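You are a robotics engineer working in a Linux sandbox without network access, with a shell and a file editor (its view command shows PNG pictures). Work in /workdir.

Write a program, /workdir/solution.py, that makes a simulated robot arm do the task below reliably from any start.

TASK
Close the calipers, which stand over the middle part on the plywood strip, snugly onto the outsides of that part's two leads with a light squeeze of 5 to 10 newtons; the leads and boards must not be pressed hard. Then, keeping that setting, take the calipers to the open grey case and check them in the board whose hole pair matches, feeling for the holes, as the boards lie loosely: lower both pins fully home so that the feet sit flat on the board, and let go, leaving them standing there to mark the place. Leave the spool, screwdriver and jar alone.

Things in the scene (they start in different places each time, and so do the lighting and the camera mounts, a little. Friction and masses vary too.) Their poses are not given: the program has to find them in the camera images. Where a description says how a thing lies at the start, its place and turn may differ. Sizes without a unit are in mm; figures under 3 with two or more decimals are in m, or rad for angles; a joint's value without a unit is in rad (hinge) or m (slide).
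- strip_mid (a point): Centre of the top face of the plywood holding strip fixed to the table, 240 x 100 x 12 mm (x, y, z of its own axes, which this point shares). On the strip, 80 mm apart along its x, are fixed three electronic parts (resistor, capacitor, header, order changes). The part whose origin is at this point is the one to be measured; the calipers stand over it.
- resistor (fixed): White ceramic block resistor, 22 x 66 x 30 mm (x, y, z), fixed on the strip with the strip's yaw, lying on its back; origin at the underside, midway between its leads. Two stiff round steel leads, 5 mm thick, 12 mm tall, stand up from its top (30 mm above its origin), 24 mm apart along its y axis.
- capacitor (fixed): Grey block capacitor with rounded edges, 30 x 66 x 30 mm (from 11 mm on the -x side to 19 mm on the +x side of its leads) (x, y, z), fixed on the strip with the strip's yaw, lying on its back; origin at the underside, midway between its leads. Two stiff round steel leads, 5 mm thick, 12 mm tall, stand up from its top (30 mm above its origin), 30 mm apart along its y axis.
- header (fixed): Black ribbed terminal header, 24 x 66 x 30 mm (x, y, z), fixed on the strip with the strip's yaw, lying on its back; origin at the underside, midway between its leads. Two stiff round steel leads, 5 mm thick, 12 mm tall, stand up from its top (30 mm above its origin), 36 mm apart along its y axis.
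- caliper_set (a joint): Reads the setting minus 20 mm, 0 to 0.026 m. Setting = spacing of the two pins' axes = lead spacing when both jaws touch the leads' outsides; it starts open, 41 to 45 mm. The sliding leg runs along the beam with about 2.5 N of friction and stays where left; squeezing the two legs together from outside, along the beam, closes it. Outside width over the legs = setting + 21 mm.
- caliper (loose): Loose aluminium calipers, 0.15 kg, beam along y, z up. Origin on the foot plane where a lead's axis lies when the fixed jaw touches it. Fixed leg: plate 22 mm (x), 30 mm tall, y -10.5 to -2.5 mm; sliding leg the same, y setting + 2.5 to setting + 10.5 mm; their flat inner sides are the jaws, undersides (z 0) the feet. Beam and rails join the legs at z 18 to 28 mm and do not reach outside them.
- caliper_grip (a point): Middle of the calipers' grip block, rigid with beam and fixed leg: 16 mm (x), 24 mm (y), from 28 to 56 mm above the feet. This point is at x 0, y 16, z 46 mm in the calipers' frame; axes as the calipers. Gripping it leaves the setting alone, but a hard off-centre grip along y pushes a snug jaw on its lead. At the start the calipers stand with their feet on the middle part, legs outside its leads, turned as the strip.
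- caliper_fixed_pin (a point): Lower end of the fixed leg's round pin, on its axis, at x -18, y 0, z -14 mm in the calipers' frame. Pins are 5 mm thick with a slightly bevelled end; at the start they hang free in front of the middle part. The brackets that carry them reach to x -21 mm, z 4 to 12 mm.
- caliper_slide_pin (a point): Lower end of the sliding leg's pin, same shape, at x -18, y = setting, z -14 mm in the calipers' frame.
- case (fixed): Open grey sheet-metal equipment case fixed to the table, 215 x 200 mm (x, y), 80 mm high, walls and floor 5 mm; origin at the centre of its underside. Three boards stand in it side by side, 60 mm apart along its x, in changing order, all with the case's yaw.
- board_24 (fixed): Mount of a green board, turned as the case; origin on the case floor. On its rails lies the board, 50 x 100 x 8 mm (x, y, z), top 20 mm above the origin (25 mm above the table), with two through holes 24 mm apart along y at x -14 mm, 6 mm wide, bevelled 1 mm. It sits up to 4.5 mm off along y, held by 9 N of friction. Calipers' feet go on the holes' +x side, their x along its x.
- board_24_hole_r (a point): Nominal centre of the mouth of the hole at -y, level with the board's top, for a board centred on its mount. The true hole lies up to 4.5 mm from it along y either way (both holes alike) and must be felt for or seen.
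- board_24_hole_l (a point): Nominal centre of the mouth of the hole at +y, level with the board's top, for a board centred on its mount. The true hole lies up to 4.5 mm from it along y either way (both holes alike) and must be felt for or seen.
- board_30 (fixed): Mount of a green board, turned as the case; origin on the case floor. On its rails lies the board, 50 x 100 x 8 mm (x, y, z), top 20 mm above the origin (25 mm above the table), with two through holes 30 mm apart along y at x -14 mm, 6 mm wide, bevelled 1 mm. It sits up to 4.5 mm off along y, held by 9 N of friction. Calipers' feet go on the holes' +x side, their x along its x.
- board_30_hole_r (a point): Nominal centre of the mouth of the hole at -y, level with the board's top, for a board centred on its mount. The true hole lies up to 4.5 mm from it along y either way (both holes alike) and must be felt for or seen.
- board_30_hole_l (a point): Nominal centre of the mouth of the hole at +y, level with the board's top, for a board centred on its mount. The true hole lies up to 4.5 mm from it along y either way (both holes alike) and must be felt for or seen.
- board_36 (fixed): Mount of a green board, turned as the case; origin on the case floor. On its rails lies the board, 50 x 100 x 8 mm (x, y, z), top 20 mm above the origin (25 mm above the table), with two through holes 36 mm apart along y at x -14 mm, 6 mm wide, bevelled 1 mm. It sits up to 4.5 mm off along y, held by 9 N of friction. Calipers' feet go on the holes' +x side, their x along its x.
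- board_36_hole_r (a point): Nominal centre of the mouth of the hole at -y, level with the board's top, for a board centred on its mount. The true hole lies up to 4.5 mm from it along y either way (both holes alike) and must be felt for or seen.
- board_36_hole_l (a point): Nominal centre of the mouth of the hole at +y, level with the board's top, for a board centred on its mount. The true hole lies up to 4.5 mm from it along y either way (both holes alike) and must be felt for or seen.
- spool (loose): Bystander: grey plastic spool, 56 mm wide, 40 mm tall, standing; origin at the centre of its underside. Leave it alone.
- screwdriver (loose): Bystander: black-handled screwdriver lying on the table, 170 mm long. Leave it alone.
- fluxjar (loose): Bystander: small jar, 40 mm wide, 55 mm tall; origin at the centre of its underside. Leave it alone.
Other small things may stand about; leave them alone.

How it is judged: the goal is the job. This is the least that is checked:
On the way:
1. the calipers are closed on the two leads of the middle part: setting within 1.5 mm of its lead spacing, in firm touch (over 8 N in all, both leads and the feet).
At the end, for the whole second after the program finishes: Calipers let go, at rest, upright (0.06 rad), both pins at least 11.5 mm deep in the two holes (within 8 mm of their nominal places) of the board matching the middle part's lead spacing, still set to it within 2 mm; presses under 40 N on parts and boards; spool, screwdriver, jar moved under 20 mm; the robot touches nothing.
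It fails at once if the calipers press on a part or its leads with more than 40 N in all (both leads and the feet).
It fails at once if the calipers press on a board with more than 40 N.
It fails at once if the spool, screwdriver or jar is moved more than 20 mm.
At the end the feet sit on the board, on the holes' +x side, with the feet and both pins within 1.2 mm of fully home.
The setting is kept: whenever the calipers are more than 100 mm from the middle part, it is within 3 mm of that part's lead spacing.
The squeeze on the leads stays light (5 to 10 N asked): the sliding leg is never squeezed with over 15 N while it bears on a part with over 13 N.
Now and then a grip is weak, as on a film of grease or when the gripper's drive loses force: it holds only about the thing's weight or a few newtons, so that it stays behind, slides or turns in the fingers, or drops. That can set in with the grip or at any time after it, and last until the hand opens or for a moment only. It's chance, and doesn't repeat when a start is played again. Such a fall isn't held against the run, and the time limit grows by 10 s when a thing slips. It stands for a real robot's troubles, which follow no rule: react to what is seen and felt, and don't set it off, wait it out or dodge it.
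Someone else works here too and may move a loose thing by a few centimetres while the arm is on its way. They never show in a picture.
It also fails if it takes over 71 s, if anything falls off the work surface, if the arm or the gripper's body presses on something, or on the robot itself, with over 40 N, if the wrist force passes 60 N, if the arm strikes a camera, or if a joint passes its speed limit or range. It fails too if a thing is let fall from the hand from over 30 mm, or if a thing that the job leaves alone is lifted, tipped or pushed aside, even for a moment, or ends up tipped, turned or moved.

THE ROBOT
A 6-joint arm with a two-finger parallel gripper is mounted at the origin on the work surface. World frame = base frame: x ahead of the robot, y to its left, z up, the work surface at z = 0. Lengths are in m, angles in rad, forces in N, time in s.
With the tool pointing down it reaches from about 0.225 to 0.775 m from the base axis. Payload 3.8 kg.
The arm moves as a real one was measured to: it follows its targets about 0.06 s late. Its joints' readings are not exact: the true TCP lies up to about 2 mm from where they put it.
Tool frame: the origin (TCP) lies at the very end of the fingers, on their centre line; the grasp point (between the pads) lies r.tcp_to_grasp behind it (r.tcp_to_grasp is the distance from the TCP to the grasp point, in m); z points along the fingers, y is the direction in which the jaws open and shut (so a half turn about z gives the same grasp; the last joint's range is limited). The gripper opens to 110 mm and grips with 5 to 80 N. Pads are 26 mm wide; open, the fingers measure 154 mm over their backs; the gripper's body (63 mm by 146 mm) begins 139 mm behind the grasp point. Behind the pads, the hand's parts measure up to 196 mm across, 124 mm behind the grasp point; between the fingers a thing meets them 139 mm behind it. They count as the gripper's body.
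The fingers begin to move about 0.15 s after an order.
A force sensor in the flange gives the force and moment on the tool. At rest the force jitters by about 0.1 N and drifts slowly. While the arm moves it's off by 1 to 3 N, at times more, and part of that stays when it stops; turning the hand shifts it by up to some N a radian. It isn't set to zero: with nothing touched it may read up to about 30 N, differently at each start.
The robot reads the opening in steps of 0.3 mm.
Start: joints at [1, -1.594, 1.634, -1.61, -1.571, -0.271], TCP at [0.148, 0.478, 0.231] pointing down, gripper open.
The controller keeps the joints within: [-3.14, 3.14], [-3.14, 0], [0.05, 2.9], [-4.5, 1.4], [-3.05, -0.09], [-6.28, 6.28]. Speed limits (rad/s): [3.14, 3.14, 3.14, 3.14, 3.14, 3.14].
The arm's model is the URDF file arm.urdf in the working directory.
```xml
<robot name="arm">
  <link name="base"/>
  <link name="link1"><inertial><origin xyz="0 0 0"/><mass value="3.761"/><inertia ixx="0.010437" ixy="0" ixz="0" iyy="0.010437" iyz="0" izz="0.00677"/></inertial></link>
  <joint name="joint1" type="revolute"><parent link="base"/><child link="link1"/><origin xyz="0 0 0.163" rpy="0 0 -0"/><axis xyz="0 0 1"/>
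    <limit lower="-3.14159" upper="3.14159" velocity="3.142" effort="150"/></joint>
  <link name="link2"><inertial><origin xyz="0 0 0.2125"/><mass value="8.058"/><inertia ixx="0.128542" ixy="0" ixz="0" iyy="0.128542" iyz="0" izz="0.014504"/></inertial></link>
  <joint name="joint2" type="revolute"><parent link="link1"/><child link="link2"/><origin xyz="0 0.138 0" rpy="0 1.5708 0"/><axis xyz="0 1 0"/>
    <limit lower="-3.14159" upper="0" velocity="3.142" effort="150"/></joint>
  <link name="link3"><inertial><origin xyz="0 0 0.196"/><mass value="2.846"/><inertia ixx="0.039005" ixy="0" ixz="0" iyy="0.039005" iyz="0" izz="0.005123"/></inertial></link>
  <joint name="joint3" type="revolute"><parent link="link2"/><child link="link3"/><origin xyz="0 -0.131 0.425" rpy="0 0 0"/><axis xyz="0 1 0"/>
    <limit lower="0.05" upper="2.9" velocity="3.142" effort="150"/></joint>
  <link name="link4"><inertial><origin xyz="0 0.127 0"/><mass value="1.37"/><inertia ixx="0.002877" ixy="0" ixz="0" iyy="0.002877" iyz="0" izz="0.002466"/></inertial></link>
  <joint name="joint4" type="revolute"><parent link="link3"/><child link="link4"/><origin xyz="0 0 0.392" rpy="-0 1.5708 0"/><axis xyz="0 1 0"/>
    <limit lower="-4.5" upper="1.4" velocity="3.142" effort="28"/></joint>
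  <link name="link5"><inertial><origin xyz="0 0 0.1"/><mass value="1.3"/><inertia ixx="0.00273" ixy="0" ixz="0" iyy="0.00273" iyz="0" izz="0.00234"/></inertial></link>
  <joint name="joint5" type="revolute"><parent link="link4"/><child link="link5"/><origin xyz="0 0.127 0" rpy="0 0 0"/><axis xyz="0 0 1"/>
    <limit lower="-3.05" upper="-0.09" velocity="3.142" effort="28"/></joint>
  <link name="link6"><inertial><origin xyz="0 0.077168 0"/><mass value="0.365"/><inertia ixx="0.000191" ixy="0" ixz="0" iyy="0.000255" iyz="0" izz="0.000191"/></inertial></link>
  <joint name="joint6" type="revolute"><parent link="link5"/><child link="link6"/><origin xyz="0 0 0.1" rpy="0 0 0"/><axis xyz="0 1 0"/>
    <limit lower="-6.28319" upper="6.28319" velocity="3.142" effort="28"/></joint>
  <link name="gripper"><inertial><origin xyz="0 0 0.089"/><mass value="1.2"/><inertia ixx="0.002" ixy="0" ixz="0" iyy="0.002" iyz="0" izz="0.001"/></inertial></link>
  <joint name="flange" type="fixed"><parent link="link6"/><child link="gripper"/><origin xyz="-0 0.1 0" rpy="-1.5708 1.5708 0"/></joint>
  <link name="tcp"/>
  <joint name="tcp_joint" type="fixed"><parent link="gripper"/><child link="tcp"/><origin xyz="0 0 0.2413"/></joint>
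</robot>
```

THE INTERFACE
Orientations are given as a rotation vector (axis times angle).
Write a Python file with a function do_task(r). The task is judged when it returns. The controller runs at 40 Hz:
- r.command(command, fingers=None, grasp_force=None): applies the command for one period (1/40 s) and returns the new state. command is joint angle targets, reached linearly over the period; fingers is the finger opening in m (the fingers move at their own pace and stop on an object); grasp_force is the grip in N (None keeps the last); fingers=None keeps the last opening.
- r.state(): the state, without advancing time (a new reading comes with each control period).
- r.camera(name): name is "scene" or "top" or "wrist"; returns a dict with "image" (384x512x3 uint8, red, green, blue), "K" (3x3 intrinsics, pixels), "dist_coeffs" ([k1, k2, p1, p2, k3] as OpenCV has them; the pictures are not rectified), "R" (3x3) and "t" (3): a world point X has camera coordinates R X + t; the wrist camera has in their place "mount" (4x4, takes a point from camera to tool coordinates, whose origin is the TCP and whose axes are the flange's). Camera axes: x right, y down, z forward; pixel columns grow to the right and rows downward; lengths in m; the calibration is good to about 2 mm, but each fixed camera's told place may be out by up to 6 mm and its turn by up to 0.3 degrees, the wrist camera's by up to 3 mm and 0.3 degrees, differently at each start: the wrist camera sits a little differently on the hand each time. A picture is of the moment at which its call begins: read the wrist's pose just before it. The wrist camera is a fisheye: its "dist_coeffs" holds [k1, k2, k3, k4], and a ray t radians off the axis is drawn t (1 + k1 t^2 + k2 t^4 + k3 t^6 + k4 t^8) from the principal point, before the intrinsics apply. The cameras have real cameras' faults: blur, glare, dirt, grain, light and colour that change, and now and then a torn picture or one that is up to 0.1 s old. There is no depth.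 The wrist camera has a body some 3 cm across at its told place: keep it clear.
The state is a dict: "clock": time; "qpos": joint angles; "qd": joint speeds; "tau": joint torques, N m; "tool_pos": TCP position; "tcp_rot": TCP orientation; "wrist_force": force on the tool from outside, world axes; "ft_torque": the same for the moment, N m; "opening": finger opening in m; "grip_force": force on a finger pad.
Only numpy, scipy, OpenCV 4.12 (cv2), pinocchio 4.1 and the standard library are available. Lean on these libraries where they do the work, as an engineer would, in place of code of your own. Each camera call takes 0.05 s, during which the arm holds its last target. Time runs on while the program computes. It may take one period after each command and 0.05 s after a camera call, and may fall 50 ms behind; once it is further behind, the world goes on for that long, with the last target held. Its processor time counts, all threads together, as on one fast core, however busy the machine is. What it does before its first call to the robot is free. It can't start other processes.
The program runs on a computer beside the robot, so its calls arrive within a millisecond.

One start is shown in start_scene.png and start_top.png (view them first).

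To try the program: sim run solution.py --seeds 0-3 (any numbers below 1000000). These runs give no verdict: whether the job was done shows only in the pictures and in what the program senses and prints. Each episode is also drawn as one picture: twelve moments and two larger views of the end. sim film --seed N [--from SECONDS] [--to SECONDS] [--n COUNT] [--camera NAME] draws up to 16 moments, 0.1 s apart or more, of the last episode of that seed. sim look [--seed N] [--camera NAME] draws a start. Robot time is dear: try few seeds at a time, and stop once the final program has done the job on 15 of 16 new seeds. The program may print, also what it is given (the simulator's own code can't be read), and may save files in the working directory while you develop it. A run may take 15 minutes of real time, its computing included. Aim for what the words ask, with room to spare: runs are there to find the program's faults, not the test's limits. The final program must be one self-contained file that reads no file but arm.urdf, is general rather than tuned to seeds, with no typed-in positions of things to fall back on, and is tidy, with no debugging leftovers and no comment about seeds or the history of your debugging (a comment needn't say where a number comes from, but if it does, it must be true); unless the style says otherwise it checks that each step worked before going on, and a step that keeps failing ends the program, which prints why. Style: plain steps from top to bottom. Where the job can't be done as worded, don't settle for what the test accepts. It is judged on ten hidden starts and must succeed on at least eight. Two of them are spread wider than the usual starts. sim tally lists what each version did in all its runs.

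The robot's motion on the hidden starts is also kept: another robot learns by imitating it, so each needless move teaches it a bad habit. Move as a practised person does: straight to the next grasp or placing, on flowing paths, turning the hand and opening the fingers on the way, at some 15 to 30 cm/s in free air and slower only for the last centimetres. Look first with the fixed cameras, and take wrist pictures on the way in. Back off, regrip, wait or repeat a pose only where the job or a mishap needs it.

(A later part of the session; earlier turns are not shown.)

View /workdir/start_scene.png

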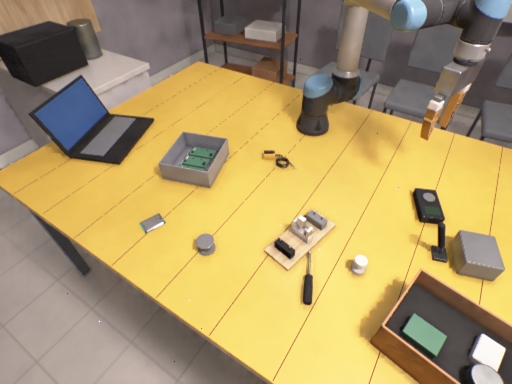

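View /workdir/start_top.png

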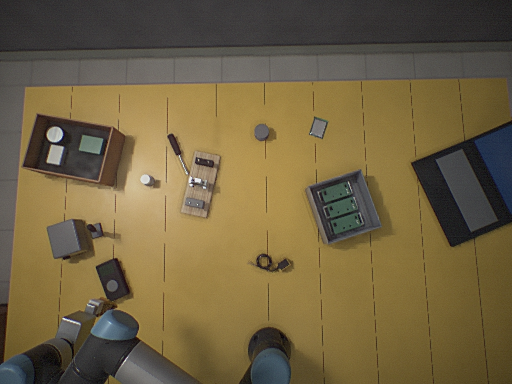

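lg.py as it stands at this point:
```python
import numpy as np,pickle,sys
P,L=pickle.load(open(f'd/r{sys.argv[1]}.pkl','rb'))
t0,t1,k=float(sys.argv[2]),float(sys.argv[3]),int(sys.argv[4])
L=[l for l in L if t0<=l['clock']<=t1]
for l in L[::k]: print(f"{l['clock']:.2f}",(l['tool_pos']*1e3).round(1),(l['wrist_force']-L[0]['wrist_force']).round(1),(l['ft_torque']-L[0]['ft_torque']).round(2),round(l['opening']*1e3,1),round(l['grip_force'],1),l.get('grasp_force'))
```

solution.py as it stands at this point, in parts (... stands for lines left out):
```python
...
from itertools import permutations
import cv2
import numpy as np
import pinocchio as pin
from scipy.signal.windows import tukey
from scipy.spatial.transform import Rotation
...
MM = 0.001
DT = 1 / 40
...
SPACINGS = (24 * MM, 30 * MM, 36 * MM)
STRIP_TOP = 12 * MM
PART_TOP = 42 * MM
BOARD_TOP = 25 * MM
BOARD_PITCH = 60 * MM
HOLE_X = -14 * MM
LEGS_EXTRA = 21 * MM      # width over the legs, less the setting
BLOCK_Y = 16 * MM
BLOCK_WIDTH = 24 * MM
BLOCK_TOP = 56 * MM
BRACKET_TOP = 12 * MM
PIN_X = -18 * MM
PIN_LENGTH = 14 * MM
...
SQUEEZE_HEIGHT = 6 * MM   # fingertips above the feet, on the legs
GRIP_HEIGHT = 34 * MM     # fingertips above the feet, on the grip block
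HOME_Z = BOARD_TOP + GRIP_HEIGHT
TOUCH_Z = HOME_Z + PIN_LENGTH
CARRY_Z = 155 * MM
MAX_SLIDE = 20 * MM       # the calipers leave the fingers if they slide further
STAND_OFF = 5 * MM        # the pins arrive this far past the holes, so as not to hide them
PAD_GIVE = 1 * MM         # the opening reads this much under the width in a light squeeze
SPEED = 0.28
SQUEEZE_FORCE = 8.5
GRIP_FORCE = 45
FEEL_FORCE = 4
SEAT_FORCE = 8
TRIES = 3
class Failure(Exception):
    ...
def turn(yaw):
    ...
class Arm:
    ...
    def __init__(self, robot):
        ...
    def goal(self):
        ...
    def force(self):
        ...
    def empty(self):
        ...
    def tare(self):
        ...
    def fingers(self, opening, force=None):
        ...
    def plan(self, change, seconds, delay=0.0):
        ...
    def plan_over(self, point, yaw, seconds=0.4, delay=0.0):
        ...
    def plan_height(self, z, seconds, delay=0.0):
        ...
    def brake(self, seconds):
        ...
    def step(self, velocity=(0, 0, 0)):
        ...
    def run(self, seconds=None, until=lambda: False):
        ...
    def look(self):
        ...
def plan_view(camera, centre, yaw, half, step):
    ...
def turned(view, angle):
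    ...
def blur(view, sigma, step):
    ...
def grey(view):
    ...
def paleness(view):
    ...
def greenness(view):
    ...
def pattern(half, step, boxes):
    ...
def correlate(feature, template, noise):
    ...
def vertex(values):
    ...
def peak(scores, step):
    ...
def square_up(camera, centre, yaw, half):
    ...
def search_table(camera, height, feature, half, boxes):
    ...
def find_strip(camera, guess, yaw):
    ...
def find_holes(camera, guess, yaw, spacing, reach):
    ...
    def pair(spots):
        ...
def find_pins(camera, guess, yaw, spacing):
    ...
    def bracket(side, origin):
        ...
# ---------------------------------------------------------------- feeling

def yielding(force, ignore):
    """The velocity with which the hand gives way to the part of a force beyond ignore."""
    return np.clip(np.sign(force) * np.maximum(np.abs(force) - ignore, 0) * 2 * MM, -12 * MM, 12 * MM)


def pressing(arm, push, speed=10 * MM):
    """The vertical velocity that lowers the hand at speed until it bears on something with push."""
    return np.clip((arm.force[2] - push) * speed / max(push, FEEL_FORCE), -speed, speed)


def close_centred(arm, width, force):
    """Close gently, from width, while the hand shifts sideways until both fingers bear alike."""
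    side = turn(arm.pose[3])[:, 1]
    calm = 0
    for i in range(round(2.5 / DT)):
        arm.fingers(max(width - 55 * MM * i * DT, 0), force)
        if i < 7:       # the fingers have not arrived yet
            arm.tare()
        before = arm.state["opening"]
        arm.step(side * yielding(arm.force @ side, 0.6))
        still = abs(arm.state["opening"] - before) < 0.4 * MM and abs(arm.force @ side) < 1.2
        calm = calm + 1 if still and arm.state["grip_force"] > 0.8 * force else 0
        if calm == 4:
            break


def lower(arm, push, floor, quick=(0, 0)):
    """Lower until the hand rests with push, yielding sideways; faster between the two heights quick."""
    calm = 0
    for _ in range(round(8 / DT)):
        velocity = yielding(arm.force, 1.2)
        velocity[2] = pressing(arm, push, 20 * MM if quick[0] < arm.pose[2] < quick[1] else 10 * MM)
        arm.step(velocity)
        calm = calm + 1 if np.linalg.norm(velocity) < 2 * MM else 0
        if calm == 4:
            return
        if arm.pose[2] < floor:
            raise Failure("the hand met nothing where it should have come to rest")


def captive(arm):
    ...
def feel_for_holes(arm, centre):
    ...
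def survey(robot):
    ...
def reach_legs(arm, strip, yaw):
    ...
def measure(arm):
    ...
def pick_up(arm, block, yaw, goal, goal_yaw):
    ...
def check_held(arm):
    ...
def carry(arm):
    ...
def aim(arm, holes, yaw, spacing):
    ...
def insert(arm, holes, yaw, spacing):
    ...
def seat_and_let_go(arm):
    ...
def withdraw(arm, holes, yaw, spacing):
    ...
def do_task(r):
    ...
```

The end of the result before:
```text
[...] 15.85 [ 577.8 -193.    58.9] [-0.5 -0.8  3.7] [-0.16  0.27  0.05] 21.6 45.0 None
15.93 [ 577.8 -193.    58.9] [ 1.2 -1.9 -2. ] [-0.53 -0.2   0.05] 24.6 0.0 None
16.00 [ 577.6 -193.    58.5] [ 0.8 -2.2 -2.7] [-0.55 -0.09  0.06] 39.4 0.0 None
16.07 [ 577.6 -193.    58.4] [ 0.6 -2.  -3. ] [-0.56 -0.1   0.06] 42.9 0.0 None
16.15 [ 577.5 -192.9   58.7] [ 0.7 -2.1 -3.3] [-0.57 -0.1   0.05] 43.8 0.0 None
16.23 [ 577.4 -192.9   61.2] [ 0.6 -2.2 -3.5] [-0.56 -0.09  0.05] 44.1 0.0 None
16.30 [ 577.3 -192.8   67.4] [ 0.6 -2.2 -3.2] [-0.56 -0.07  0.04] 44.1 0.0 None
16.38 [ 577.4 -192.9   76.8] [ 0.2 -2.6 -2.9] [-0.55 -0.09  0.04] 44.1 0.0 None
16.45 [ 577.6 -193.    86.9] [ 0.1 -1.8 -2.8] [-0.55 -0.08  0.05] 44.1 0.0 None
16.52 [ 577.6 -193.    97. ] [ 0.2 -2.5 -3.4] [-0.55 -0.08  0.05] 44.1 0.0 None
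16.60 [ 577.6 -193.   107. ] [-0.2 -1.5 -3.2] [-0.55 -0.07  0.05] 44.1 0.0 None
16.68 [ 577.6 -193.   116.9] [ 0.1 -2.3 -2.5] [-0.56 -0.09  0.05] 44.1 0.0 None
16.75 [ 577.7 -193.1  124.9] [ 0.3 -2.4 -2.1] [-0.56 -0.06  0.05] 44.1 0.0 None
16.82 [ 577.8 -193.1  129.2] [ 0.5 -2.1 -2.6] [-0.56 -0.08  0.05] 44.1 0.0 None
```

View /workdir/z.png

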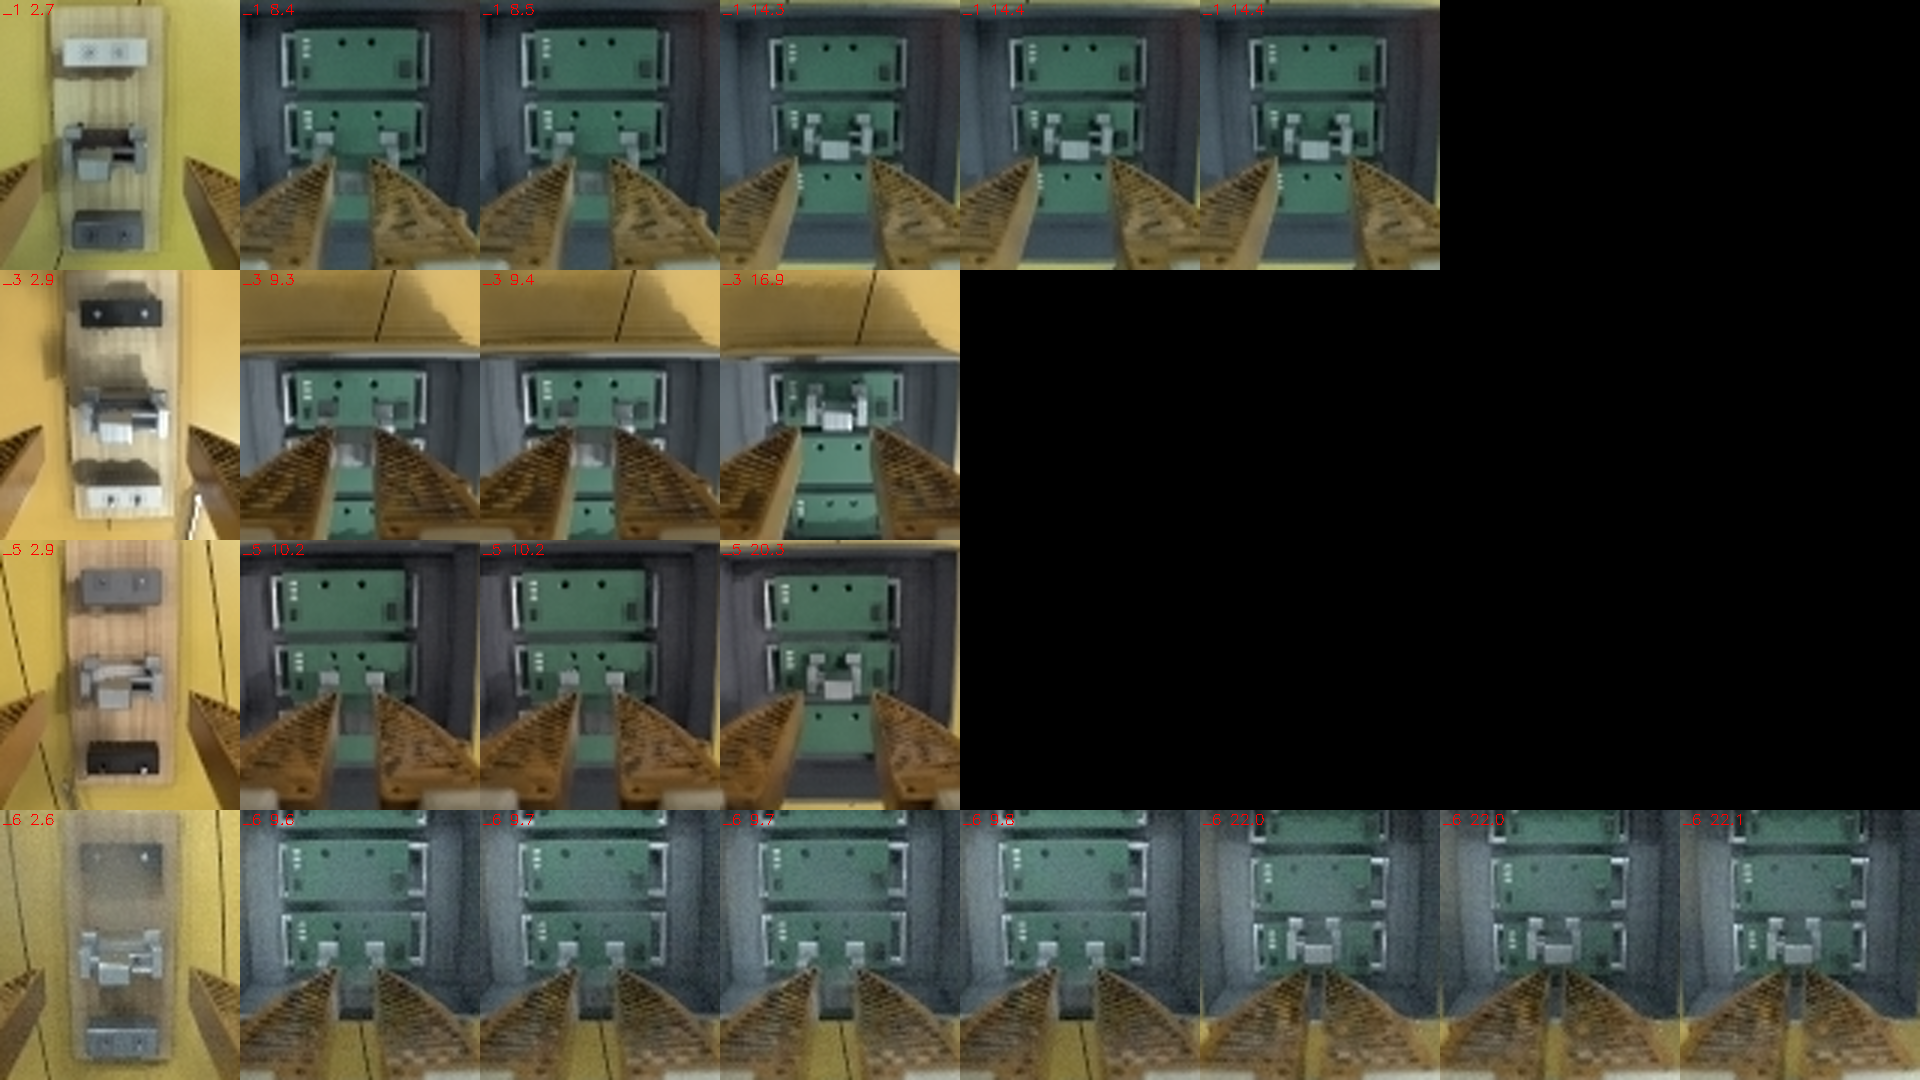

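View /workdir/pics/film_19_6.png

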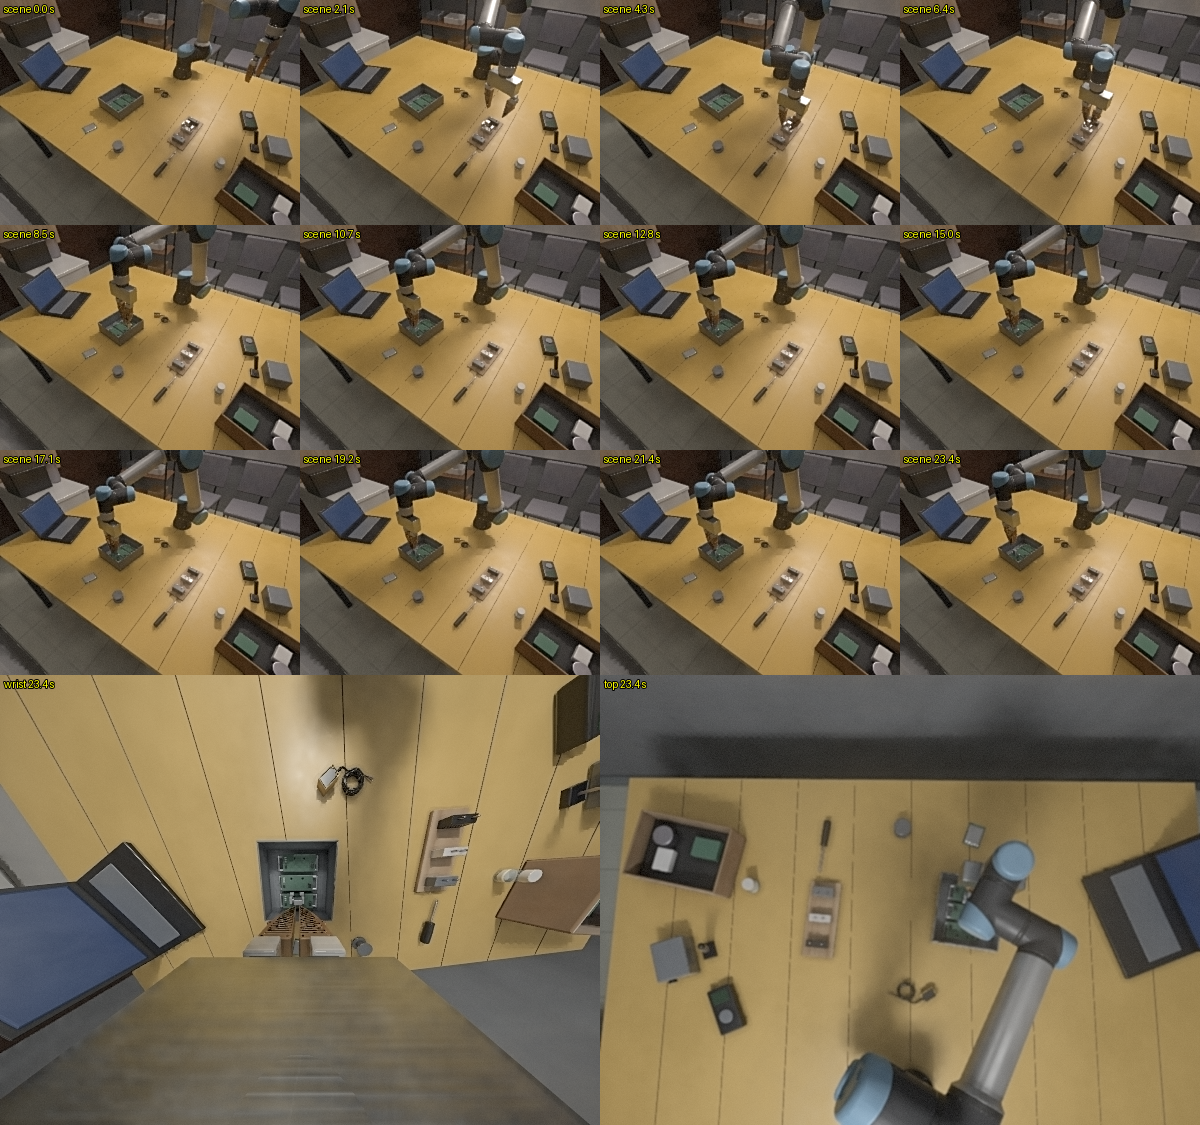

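```bash
cd /workdir; python3 lg.py _6 10.8 22 8; python3 - <<'E'
s=open('solution.py').read()
a=s.index('def pressing'); b=s.index('def close_centred')
s=s[:a]+'''def pressing(arm, push, speed=10 * MM):
    """The vertical velocity that lowers the hand at speed until it bears with push, and eases off well above it."""
    load = arm.force[2]
    return -speed * np.clip(1.2 - load / push, 0, 1) * (load < push) + yielding(max(load, 0), push + 5) / 2


'''+s[b:]
s=s.replace('''        velocity = yielding(arm.force, 1.2)
''','''        velocity = yielding(arm.force, 0.8 + 0.1 * push)
''').replace('''        calm = calm + 1 if np.linalg.norm(velocity) < 2 * MM else 0
''','''        calm = calm + 1 if arm.force[2] > 0.75 * push and np.linalg.norm(velocity[:2]) < 2 * MM else 0
''')
open('solution.py','w').write(s)
E
cat > probe.txt <<'E'


_seat=seat_and_let_go
def seat_and_let_go(arm):
    if not arm.slipped:
        z=arm.pose[2]; R=turn(arm.pose[3])
        arm.plan_height(z+3*MM,.25);arm.run();arm.run(.15);arm.tare()
        c=[]
        for ax in (R[:,0],R[:,1]):
            e=[]
            for w in (ax,-ax):
                for i in range(60):
                    arm.step(w*4*MM)
                    if arm.force@w<-2.2:break
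                e.append(arm.state['tool_pos']@ax)
            arm.plan(np.r_[ax*(np.mean(e)-arm.pose[:3]@ax),0],.2);arm.run();c.append(e[0]-e[1])
        print('TRUTH',list((arm.pose[:2]*1e3).round(2).tolist()),np.array(c)*1e3)
        open('d/truth.txt','w').write(f'{arm.pose[0]} {arm.pose[1]} {z}')
    _seat(arm)
E
cat > gop.sh <<'E'
#!/bin/bash
cd /workdir; cat solution.py probe.txt harness.txt > dev.py
for s in "$@"; do rm -f d/truth.txt; sim run dev.py --seeds $s | grep -v '^1 run'; mv d/last.pkl d/rp_$s.pkl; [ -f d/truth.txt ] && mv d/truth.txt d/truth_$s.txt; done
E
chmod +x gop.sh; ./gop.sh 3 7 8 9 10 11 12 13
```

```text
10.81 [ 608.4 -178.1   77.2] [0. 0. 0.] [0. 0. 0.] 21.6 45.0 45
11.01 [ 608.4 -178.1   75.3] [0.  0.2 0. ] [ 0.01 -0.    0.01] 21.6 45.0 45
11.21 [ 608.4 -178.1   73.3] [ 0.7 -0.2  0.2] [ 0.   -0.03  0.03] 21.6 45.0 45
11.41 [ 608.6 -178.1   72.9] [0.2 0.4 3.4] [0.19 0.14 0.01] 21.6 45.0 45
11.61 [ 608.6 -178.1   72.9] [0.4 0.8 4.2] [0.23 0.16 0.  ] 21.6 45.0 45
11.81 [ 608.1 -178.    73. ] [1.3 0.3 4.2] [ 0.09 -0.24  0.02] 21.6 45.0 45
12.01 [ 608.2 -179.3   72.8] [-0.6  0.8  4.4] [ 0.31  0.3  -0.02] 21.6 45.0 45
12.21 [ 609.6 -179.4   72.8] [-0.9 -0.6  4.4] [-0.1   0.43  0.01] 21.6 45.0 45
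12.41 [ 610.4 -178.3   72.9] [-0.2 -1.2  4.4] [-0.34  0.18  0.03] 21.6 45.0 45
12.61 [ 610.  -176.8   72.9] [ 1.3 -1.4  4.1] [-0.27 -0.15  0.05] 21.6 45.0 45
12.81 [ 608.7 -176.1   72.9] [ 1.6 -0.5  4.1] [-0.08 -0.33  0.03] 21.6 45.0 45
13.01 [ 607.2 -176.4   72.9] [1.3 0.6 4. ] [ 0.21 -0.28  0.  ] 21.6 45.0 45
13.21 [ 606.2 -177.6   72.9] [1.5 1.  4.1] [ 0.38 -0.12  0.  ] 21.6 45.0 45
13.41 [ 606.1 -179.2   72.8] [0.3 0.8 4.1] [ 0.42  0.12 -0.  ] 21.6 45.0 45
13.61 [ 606.9 -180.5   72.8] [-0.1  0.8  4.5] [0.31 0.34 0.  ] 21.6 45.0 45
13.81 [ 608.3 -181.3   72.8] [-0.6  0.3  4.5] [0.18 0.47 0.  ] 21.6 45.0 45
14.01 [ 609.8 -181.3   72.8] [-0.5 -0.5  4. ] [-0.07  0.44  0.01] 21.6 45.0 45
14.21 [ 611.2 -180.6   72.8] [-0.3 -0.3  3.8] [-0.2   0.34  0.02] 21.6 45.0 45
14.41 [ 612.1 -179.3   72.8] [-0.3 -0.6  4.2] [-0.33  0.23  0.02] 21.6 45.0 45
14.61 [ 612.3 -177.7   72.8] [ 0.2 -1.2  4.3] [-0.39  0.08  0.02] 21.6 45.0 45
14.81 [ 611.8 -176.2   72.9] [ 1.1 -1.2  4. ] [-0.31 -0.11  0.04] 21.6 45.0 45
15.01 [ 610.7 -175.    72.9] [ 1.4 -0.7  3.8] [-0.21 -0.23  0.03] 21.6 45.0 45
15.21 [ 609.3 -174.4   72.9] [ 1.7 -0.7  4. ] [-0.11 -0.29  0.03] 21.6 45.0 45
15.41 [ 607.7 -174.3   72.9] [2.2 0.3 4.3] [ 0.06 -0.33  0.03] 21.6 45.0 45
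15.61 [ 606.3 -174.9   72.9] [1.6 0.6 4. ] [ 0.2  -0.28  0.02] 21.6 45.0 45
15.81 [ 605.1 -175.9   72.9] [1.5 1.1 4. ] [ 0.33 -0.19  0.  ] 21.6 45.0 45
16.01 [ 604.4 -177.4   72.8] [1.2 0.9 4.3] [ 0.42 -0.08  0.01] 21.6 45.0 45
16.21 [ 604.2 -178.9   72.9] [0.6 1.1 4.1] [ 0.37  0.07 -0.01] 21.6 45.0 45
16.41 [ 604.5 -180.4   71.9] [0.7 0.1 1.4] [-0.01 -0.14  0.01] 22.8 8.5 45
16.61 [ 604.4 -180.3   70.2] [ 0.6 -0.2 -0.4] [ 0.02 -0.01  0.02] 19.5 45.2 45
16.81 [ 604.4 -180.3   68.2] [ 0.4 -0.2 -0.3] [-0.    0.03  0.02] 19.5 45.2 45
17.01 [ 604.4 -180.3   66.2] [ 0.3 -0.5  0. ] [0.02 0.07 0.03] 19.5 45.2 45
17.21 [ 604.3 -180.3   64.2] [-0.1  0.3  0.2] [0.03 0.09 0.01] 19.5 45.1 45
17.41 [ 604.4 -180.3   62.3] [-0.3  1.2  3.4] [0.21 0.32 0.01] 19.5 45.1 45
17.61 [ 604.5 -180.3   62.3] [-0.6  0.9  3.4] [ 0.25  0.34 -0.  ] 19.5 45.0 45
17.81 [ 604.6 -180.3   62.1] [-1.2  1.3  6.5] [ 0.39  0.52 -0.  ] 19.5 45.0 45
18.01 [ 604.6 -180.3   62. ] [-1.3  1.5  7.8] [0.41 0.59 0.01] 19.5 45.0 None
18.21 [ 604.4 -180.2   61.6] [0.5 0.2 1.4] [ 0.02 -0.    0.01] 40.8 0.0 None
18.41 [ 604.3 -180.1   64.1] [0.5 0.3 0.7] [ 0.02 -0.    0.01] 43.8 0.0 None
18.61 [ 604.4 -180.2   78.9] [0.6 0.5 1. ] [ 0.04 -0.02 -0.01] 44.1 0.0 None
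18.81 [ 604.6 -180.3   92.1] [ 0.4 -0.2  2.1] [ 0.02 -0.02  0.02] 44.1 0.0 None
19.01 [ 604.4 -180.2   93. ] [-0.1  0.2  0.9] [ 0.02 -0.02  0.01] 40.8 0.0 None
19.21 [ 604.4 -180.2   93. ] [ 0.1 -0.1  1. ] [ 0.03 -0.01  0.01] 8.9 0.0 None
19.41 [ 604.4 -180.2   91.3] [0.5 0.1 1.8] [-0.    0.    0.01] 8.0 0.0 None
19.61 [ 604.4 -180.2   89.4] [ 0.8 -0.4  1.4] [ 0.01 -0.03  0.03] 8.0 0.0 None
19.81 [ 604.4 -180.2   87.5] [ 0.5 -0.2  1.7] [-0.01 -0.    0.01] 8.0 0.0 None
20.01 [ 604.4 -180.2   85.7] [0.5 0.1 1.9] [ 0.02 -0.    0.01] 8.0 0.0 None
20.21 [ 604.4 -180.2   83.9] [0.6 0.3 2. ] [ 0.01 -0.01  0.01] 8.0 0.0 None
20.41 [ 604.4 -180.2   82. ] [0.3 0.1 1.4] [0.01 0.01 0.01] 8.0 0.0 None
20.61 [ 604.5 -180.2   80.2] [-0.2 -0.3  3.1] [0.02 0.04 0.02] 8.0 0.7 None
20.81 [ 604.6 -180.3   79.2] [-0.   0.3  6.3] [0.13 0.18 0.02] 8.0 2.3 None
21.01 [ 604.7 -180.3   78.8] [-0.5  0.1  7.5] [0.17 0.28 0.01] 8.0 3.1 None
21.21 [ 604.8 -180.4   78.6] [-0.4  0.3  8. ] [0.21 0.29 0.02] 8.0 3.5 None
21.41 [ 604.3 -180.1   84.5] [ 0.4 -0.4  0.6] [0.01 0.01 0.02] 8.0 0.0 None
21.61 [ 604.4 -180.2  103.6] [ 0.9 -0.5  1.1] [ 0.02 -0.02  0.02] 8.0 0.0 None
21.81 [ 604.5 -180.2  122.6] [0.6 0.5 1.7] [ 0.04 -0.01 -0.  ] 8.0 0.0 None
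seed 3: ran (18.35 s)
  peaks (forces smoothed over 0.04 s; joint_speed as a share of its limit): {'wrist_N': 7.08, 'joint_speed': 0.53}
  printed:
    DBG top [0.5393 0.1962 0.012 ] [ 2.7553 14.282 ] [0.8725 0.8428] [0.4202 0.3974 0.3283] [0.03  0.036 0.024]
    DBG strip [-0.8984  5.6258  0.    ] 0.0503726601600647
    DBG width 0.050024 8.500016398611479 [-0.3208 -0.4564  0.6346]
    DBG grip 0.021608 44.99999609181657 [-0.      0.0476 -0.    ]
    DBG aim [1.6479 0.9946 0.    ] 0.91 [0.167  1.0579 0.    ] 0.63 False 0.021608
    DBG aim [1.6712 0.9622 0.    ] 0.91 [0.1222 1.0525 0.    ] 0.63 False 0.021608
    DBG first rest [-0.     -0.     -0.9003] 13.099733322373998 [-0.1345  0.4612  4.6596] False
    DBG felt [  0.4377   0.1253 -14.6837] -0.6837351042940781 [-1.0458  0.4721  8.399 ]
    TRUTH [577.28, -192.41] [1.8833 2.077 ]
    DBG seat -0.6249039809876483 [-2.3693  1.5677  9.0165] True
    DBG end [ 2.7338 -0.7568  0.    ] 0.563238799571991
    done: the calipers stand in the 30 mm board
seed 3 drawn, picture: /workdir/pics/film_20_3.png
seed 7: ran (20.82 s, 0.07 s of it while the program computed)
  peaks (forces smoothed over 0.04 s; joint_speed as a share of its limit): {'wrist_N': 7.31, 'joint_speed': 0.49}
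  printed:
    DBG top [0.5523 0.2806 0.012 ] [-10.9133  10.8817] [0.9135 0.7984] [0.1961 0.324  0.3681] [0.024 0.036 0.03 ]
    DBG strip [0.1508 3.238  0.    ] 0.028181878849864006
    DBG width 0.050024 8.499181880615652 [ 0.2815 -0.0724  0.2981]
    DBG grip 0.021608 44.9999280605698 [0.     0.0444 0.    ]
    DBG aim [-0.4791  3.      0.    ] 0.63 [-1.2077  0.1514  0.    ] 0.33 False 0.021608
    DBG aim [-0.7731  3.      0.    ] 0.63 [-1.3171  0.3186  0.    ] 0.32 False 0.021608
    DBG first rest [-0.0002 -0.001  -0.7232] 13.276782606158465 [-0.3856  0.6827  5.7182] False
    DBG felt [ -1.0141   2.1412 -14.4581] -0.4580833705493739 [-1.3778  0.4726  6.5656]
    TRUTH [543.22, -315.98] [2.2677 2.1545]
    DBG seat -0.6806893539328049 [-1.7614  1.6958  9.2459] True
    DBG end [12.      5.5231  0.    ] 0.07128863781690598
    DBG end [5.1978 3.     0.    ] 0.04951871559023857
    DBG end [12.      5.2927  0.    ] 0.052572280168533325
    stopped: the calipers are not seen standing in the holes
seed 7 drawn, picture: /workdir/pics/film_21_7.png
seed 8: ran (18.87 s, 0.05 s of it while the program computed)
  peaks (forces smoothed over 0.04 s; joint_speed as a share of its limit): {'wrist_N': 7.54, 'joint_speed': 0.63}
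  printed:
    DBG top [0.4677 0.2295 0.012 ] [ 11.555  -24.0713] [0.9132 0.8452] [0.4705 0.4745 0.3775] [0.03  0.036 0.024]
    DBG strip [1.1991 5.6421 0.    ] 0.040398817509412766
    DBG width 0.043808 8.49999776110053 [0.0324 0.6032 0.3651]
    DBG grip 0.021608 44.99990567564964 [0.     0.0409 0.    ]
    DBG aim [0.0503 0.0406 0.    ] 0.83 [0.8994 1.5687 0.    ] 0.56 False 0.021608
    DBG aim [0.0643 0.0222 0.    ] 0.84 [0.8991 1.5853 0.    ] 0.56 False 0.021608
    DBG first rest [ -0.0323   0.0722 -14.4239] -0.42391202721236976 [-1.1637  1.406   7.3763] False
    TRUTH [623.82, -231.38] [2.3313 2.1373]
    DBG seat -0.7734401532556168 [-2.0394  0.3928  8.1231] True
    DBG end [3.2221 0.6726 0.    ] 0.6646113395690918
    done: the calipers stand in the 24 mm board
seed 8 drawn, picture: /workdir/pics/film_22_8.png
seed 9: ran (25.9 s)
  peaks (forces smoothed over 0.04 s; joint_speed as a share of its limit): {'wrist_N': 6.99, 'joint_speed': 0.55}
  printed:
    DBG top [0.565  0.2184 0.012 ] [11.1319 23.5185] [0.8949 0.7595] [0.3062 0.3233 0.2989] [0.024 0.03  0.036]
    DBG strip [-9.0407  1.595   0.    ] 0.0401221364736557
    DBG width 0.050024 8.499299339018762 [-0.3661 -0.6833  1.1194]
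    DBG grip 0.020423999999999998 36.7669013717682 [ 0.     -0.0001 -0.    ]
    DBG aim [2.1766 3.3118 0.    ] 0.88 [ 1.4486 -1.0932  0.    ] 0.28 False 0.02072
    DBG aim [2.1972 3.3083 0.    ] 0.88 [ 1.3735 -1.0475  0.    ] 0.29 False 0.02072
    DBG first rest [-0.      0.     -1.2472] 12.752828886010668 [0.3047 0.1621 3.2452] False
    DBG felt [ -0.0984   0.5799 -13.4573] 0.5426602039724227 [-1.1263  0.1901  5.1469]
    TRUTH [604.3, -187.56] [5.4794 5.5806]
    DBG seat -5.3421521790359625 [-0.6533  1.9511  9.0446] False
    stopped: the hand met nothing where it should have come to rest
seed 9 drawn, picture: /workdir/pics/film_23_9.png
seed 10: ran (18.25 s, 0.1 s of it while the program computed)
  peaks (forces smoothed over 0.04 s; joint_speed as a share of its limit): {'wrist_N': 4.94, 'joint_speed': 0.47}
  printed:
    DBG top [0.5443 0.1277 0.012 ] [-14.0822  -9.1071] [0.935  0.7819] [0.2806 0.4276 0.3668] [0.024 0.03  0.036]
    DBG strip [ 0.8171 -2.3186  0.    ] 0.05089753121137619
    DBG width 0.043808 8.479582071304321 [-0.3623  0.6235  0.3743]
    DBG grip 0.021608 44.867131039645756 [ 0.      0.0996 -0.    ]
    DBG aim [6.     2.6502 0.    ] 0.6 [ 0.9447 -0.8674  0.    ] 0.54 False 0.021608
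    DBG aim [6.     2.7288 0.    ] 0.6 [ 0.9189 -0.7719  0.    ] 0.53 False 0.021608
    DBG first rest [ 0.      0.     -0.6516] 13.348423400859295 [0.0345 0.906  7.0058] False
    no holes felt: looking again
    DBG aim [6.     2.3702 0.    ] 0.52 [-0.5644 -0.168   0.    ] 0.53 False 0.021608
    DBG aim [6.    2.183 0.   ] 0.52 [-0.7351 -0.5359  0.    ] 0.5 False 0.021608
    DBG aim [6.     2.1366 0.    ] 0.5 [-0.3998 -0.5367  0.    ] 0.49 False 0.021608
    DBG aim [6.     2.3961 0.    ] 0.5 [-0.2161 -0.2845  0.    ] 0.64 False 0.021608
    DBG aim [6.     2.2914 0.    ] 0.5 [-0.3033 -0.4116  0.    ] 0.6 False 0.021608
    DBG aim [6.     2.3635 0.    ] 0.5 [-0.2891 -0.3641  0.    ] 0.58 False 0.021608
    stopped: the wrist camera does not show the pins over a matching pair of holes
seed 10 drawn, picture: /workdir/pics/film_24_10.png
seed 11: ran (18.57 s, 0.12 s of it while the program computed)
  peaks (forces smoothed over 0.04 s; joint_speed as a share of its limit): {'wrist_N': 7.37, 'joint_speed': 0.49}
  printed:
    DBG top [0.4668 0.1196 0.012 ] [-19.0841 -18.9747] [0.9011 0.6622] [0.0814 0.2518 0.1951] [0.024 0.036 0.03 ]
    DBG strip [9.2053 2.5071 0.    ] 0.045775920152664185
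    DBG width 0.055943999999999994 8.49954217672348 [ 0.1411 -0.371   0.5853]
    DBG grip 0.021608 44.998770387028344 [0. 0. 0.]
    DBG aim [-0.5155  2.7131  0.    ] 0.84 [-0.2687  1.4541  0.    ] 0.4 False 0.021608
    DBG aim [-0.5306  2.747   0.    ] 0.84 [-0.2596  1.4475  0.    ] 0.45 False 0.021608
    DBG first rest [  0.       0.     -14.4652] -0.46522460648113634 [-0.6466  0.793   8.5286] False
    TRUTH [465.45, -317.23] [2.5793 2.1365]
    DBG seat -0.5539669559366036 [-1.2741  1.5821  9.7024] True
    DBG end [4.4609 0.8805 0.    ] 0.664151668548584
    done: the calipers stand in the 36 mm board
seed 11 drawn, picture: /workdir/pics/film_25_11.png
seed 12: ran (18.47 s)
  peaks (forces smoothed over 0.04 s; joint_speed as a share of its limit): {'wrist_N': 6.95, 'joint_speed': 0.46}
  printed:
    DBG top [0.5871 0.257  0.012 ] [-12.8884  17.9523] [0.9269 0.8265] [0.421  0.4428 0.4162] [0.024 0.036 0.03 ]
    DBG strip [ 0.3406 -1.8861  0.    ] 0.0646681934595108
    DBG width 0.055943999999999994 8.495048868935555 [-0.1182  0.5046  0.3736]
    DBG grip 0.021608 44.966999474563636 [-0.  0.  0.]
    DBG aim [0.5301 0.3707 0.    ] 0.84 [ 0.569  -1.4633  0.    ] 0.62 False 0.021608
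    DBG aim [0.5849 0.3984 0.    ] 0.83 [ 0.5229 -1.4906  0.    ] 0.61 False 0.021608
    DBG first rest [  0.1148   0.3544 -14.5095] -0.5095389303907474 [-0.2556  0.7447  6.1789] False
    TRUTH [613.72, -133.57] [2.672 2.157]
    DBG seat -0.6860392764379621 [-2.2022  0.5406  8.8537] True
    DBG end [3.0421 1.327  0.    ] 0.6660779118537903
    done: the calipers stand in the 36 mm board
seed 12 drawn, picture: /workdir/pics/film_26_12.png
seed 13: ran (18.19 s, 0.07 s of it while the program computed)
  peaks (forces smoothed over 0.04 s; joint_speed as a share of its limit): {'wrist_N': 7.61, 'joint_speed': 0.59}
  printed:
    DBG top [0.4371 0.2297 0.012 ] [ -9.7858 -28.3825] [0.8654 0.784 ] [0.172  0.1915 0.2897] [0.03  0.024 0.036]
    DBG strip [-9.646   0.1384  0.    ] 0.05133739858865738
    DBG width 0.050024 8.492671775165945 [ 0.2832 -0.5107  0.2488]
    DBG grip 0.021608 44.959155941032805 [ 0. -0.  0.]
    DBG aim [2.0041 2.6416 0.    ] 0.87 [ 2.8797 -0.8118  0.    ] 0.59 False 0.021608
    DBG aim [2.0055 2.6461 0.    ] 0.87 [ 2.8307 -0.8199  0.    ] 0.6 False 0.021608
    DBG first rest [  0.       0.     -14.4809] -0.4808990604786914 [-0.6753 -0.0636  7.2862] False
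    TRUTH [585.34, -120.29] [2.7074 2.1058]
    DBG seat -0.6014885655771449 [-2.4374  1.4476  9.0598] True
    DBG end [ 4.8133 -0.5223  0.    ] 0.6559515595436096
    done: the calipers stand in the 30 mm board
seed 13 drawn, picture: /workdir/pics/film_27_13.png
```

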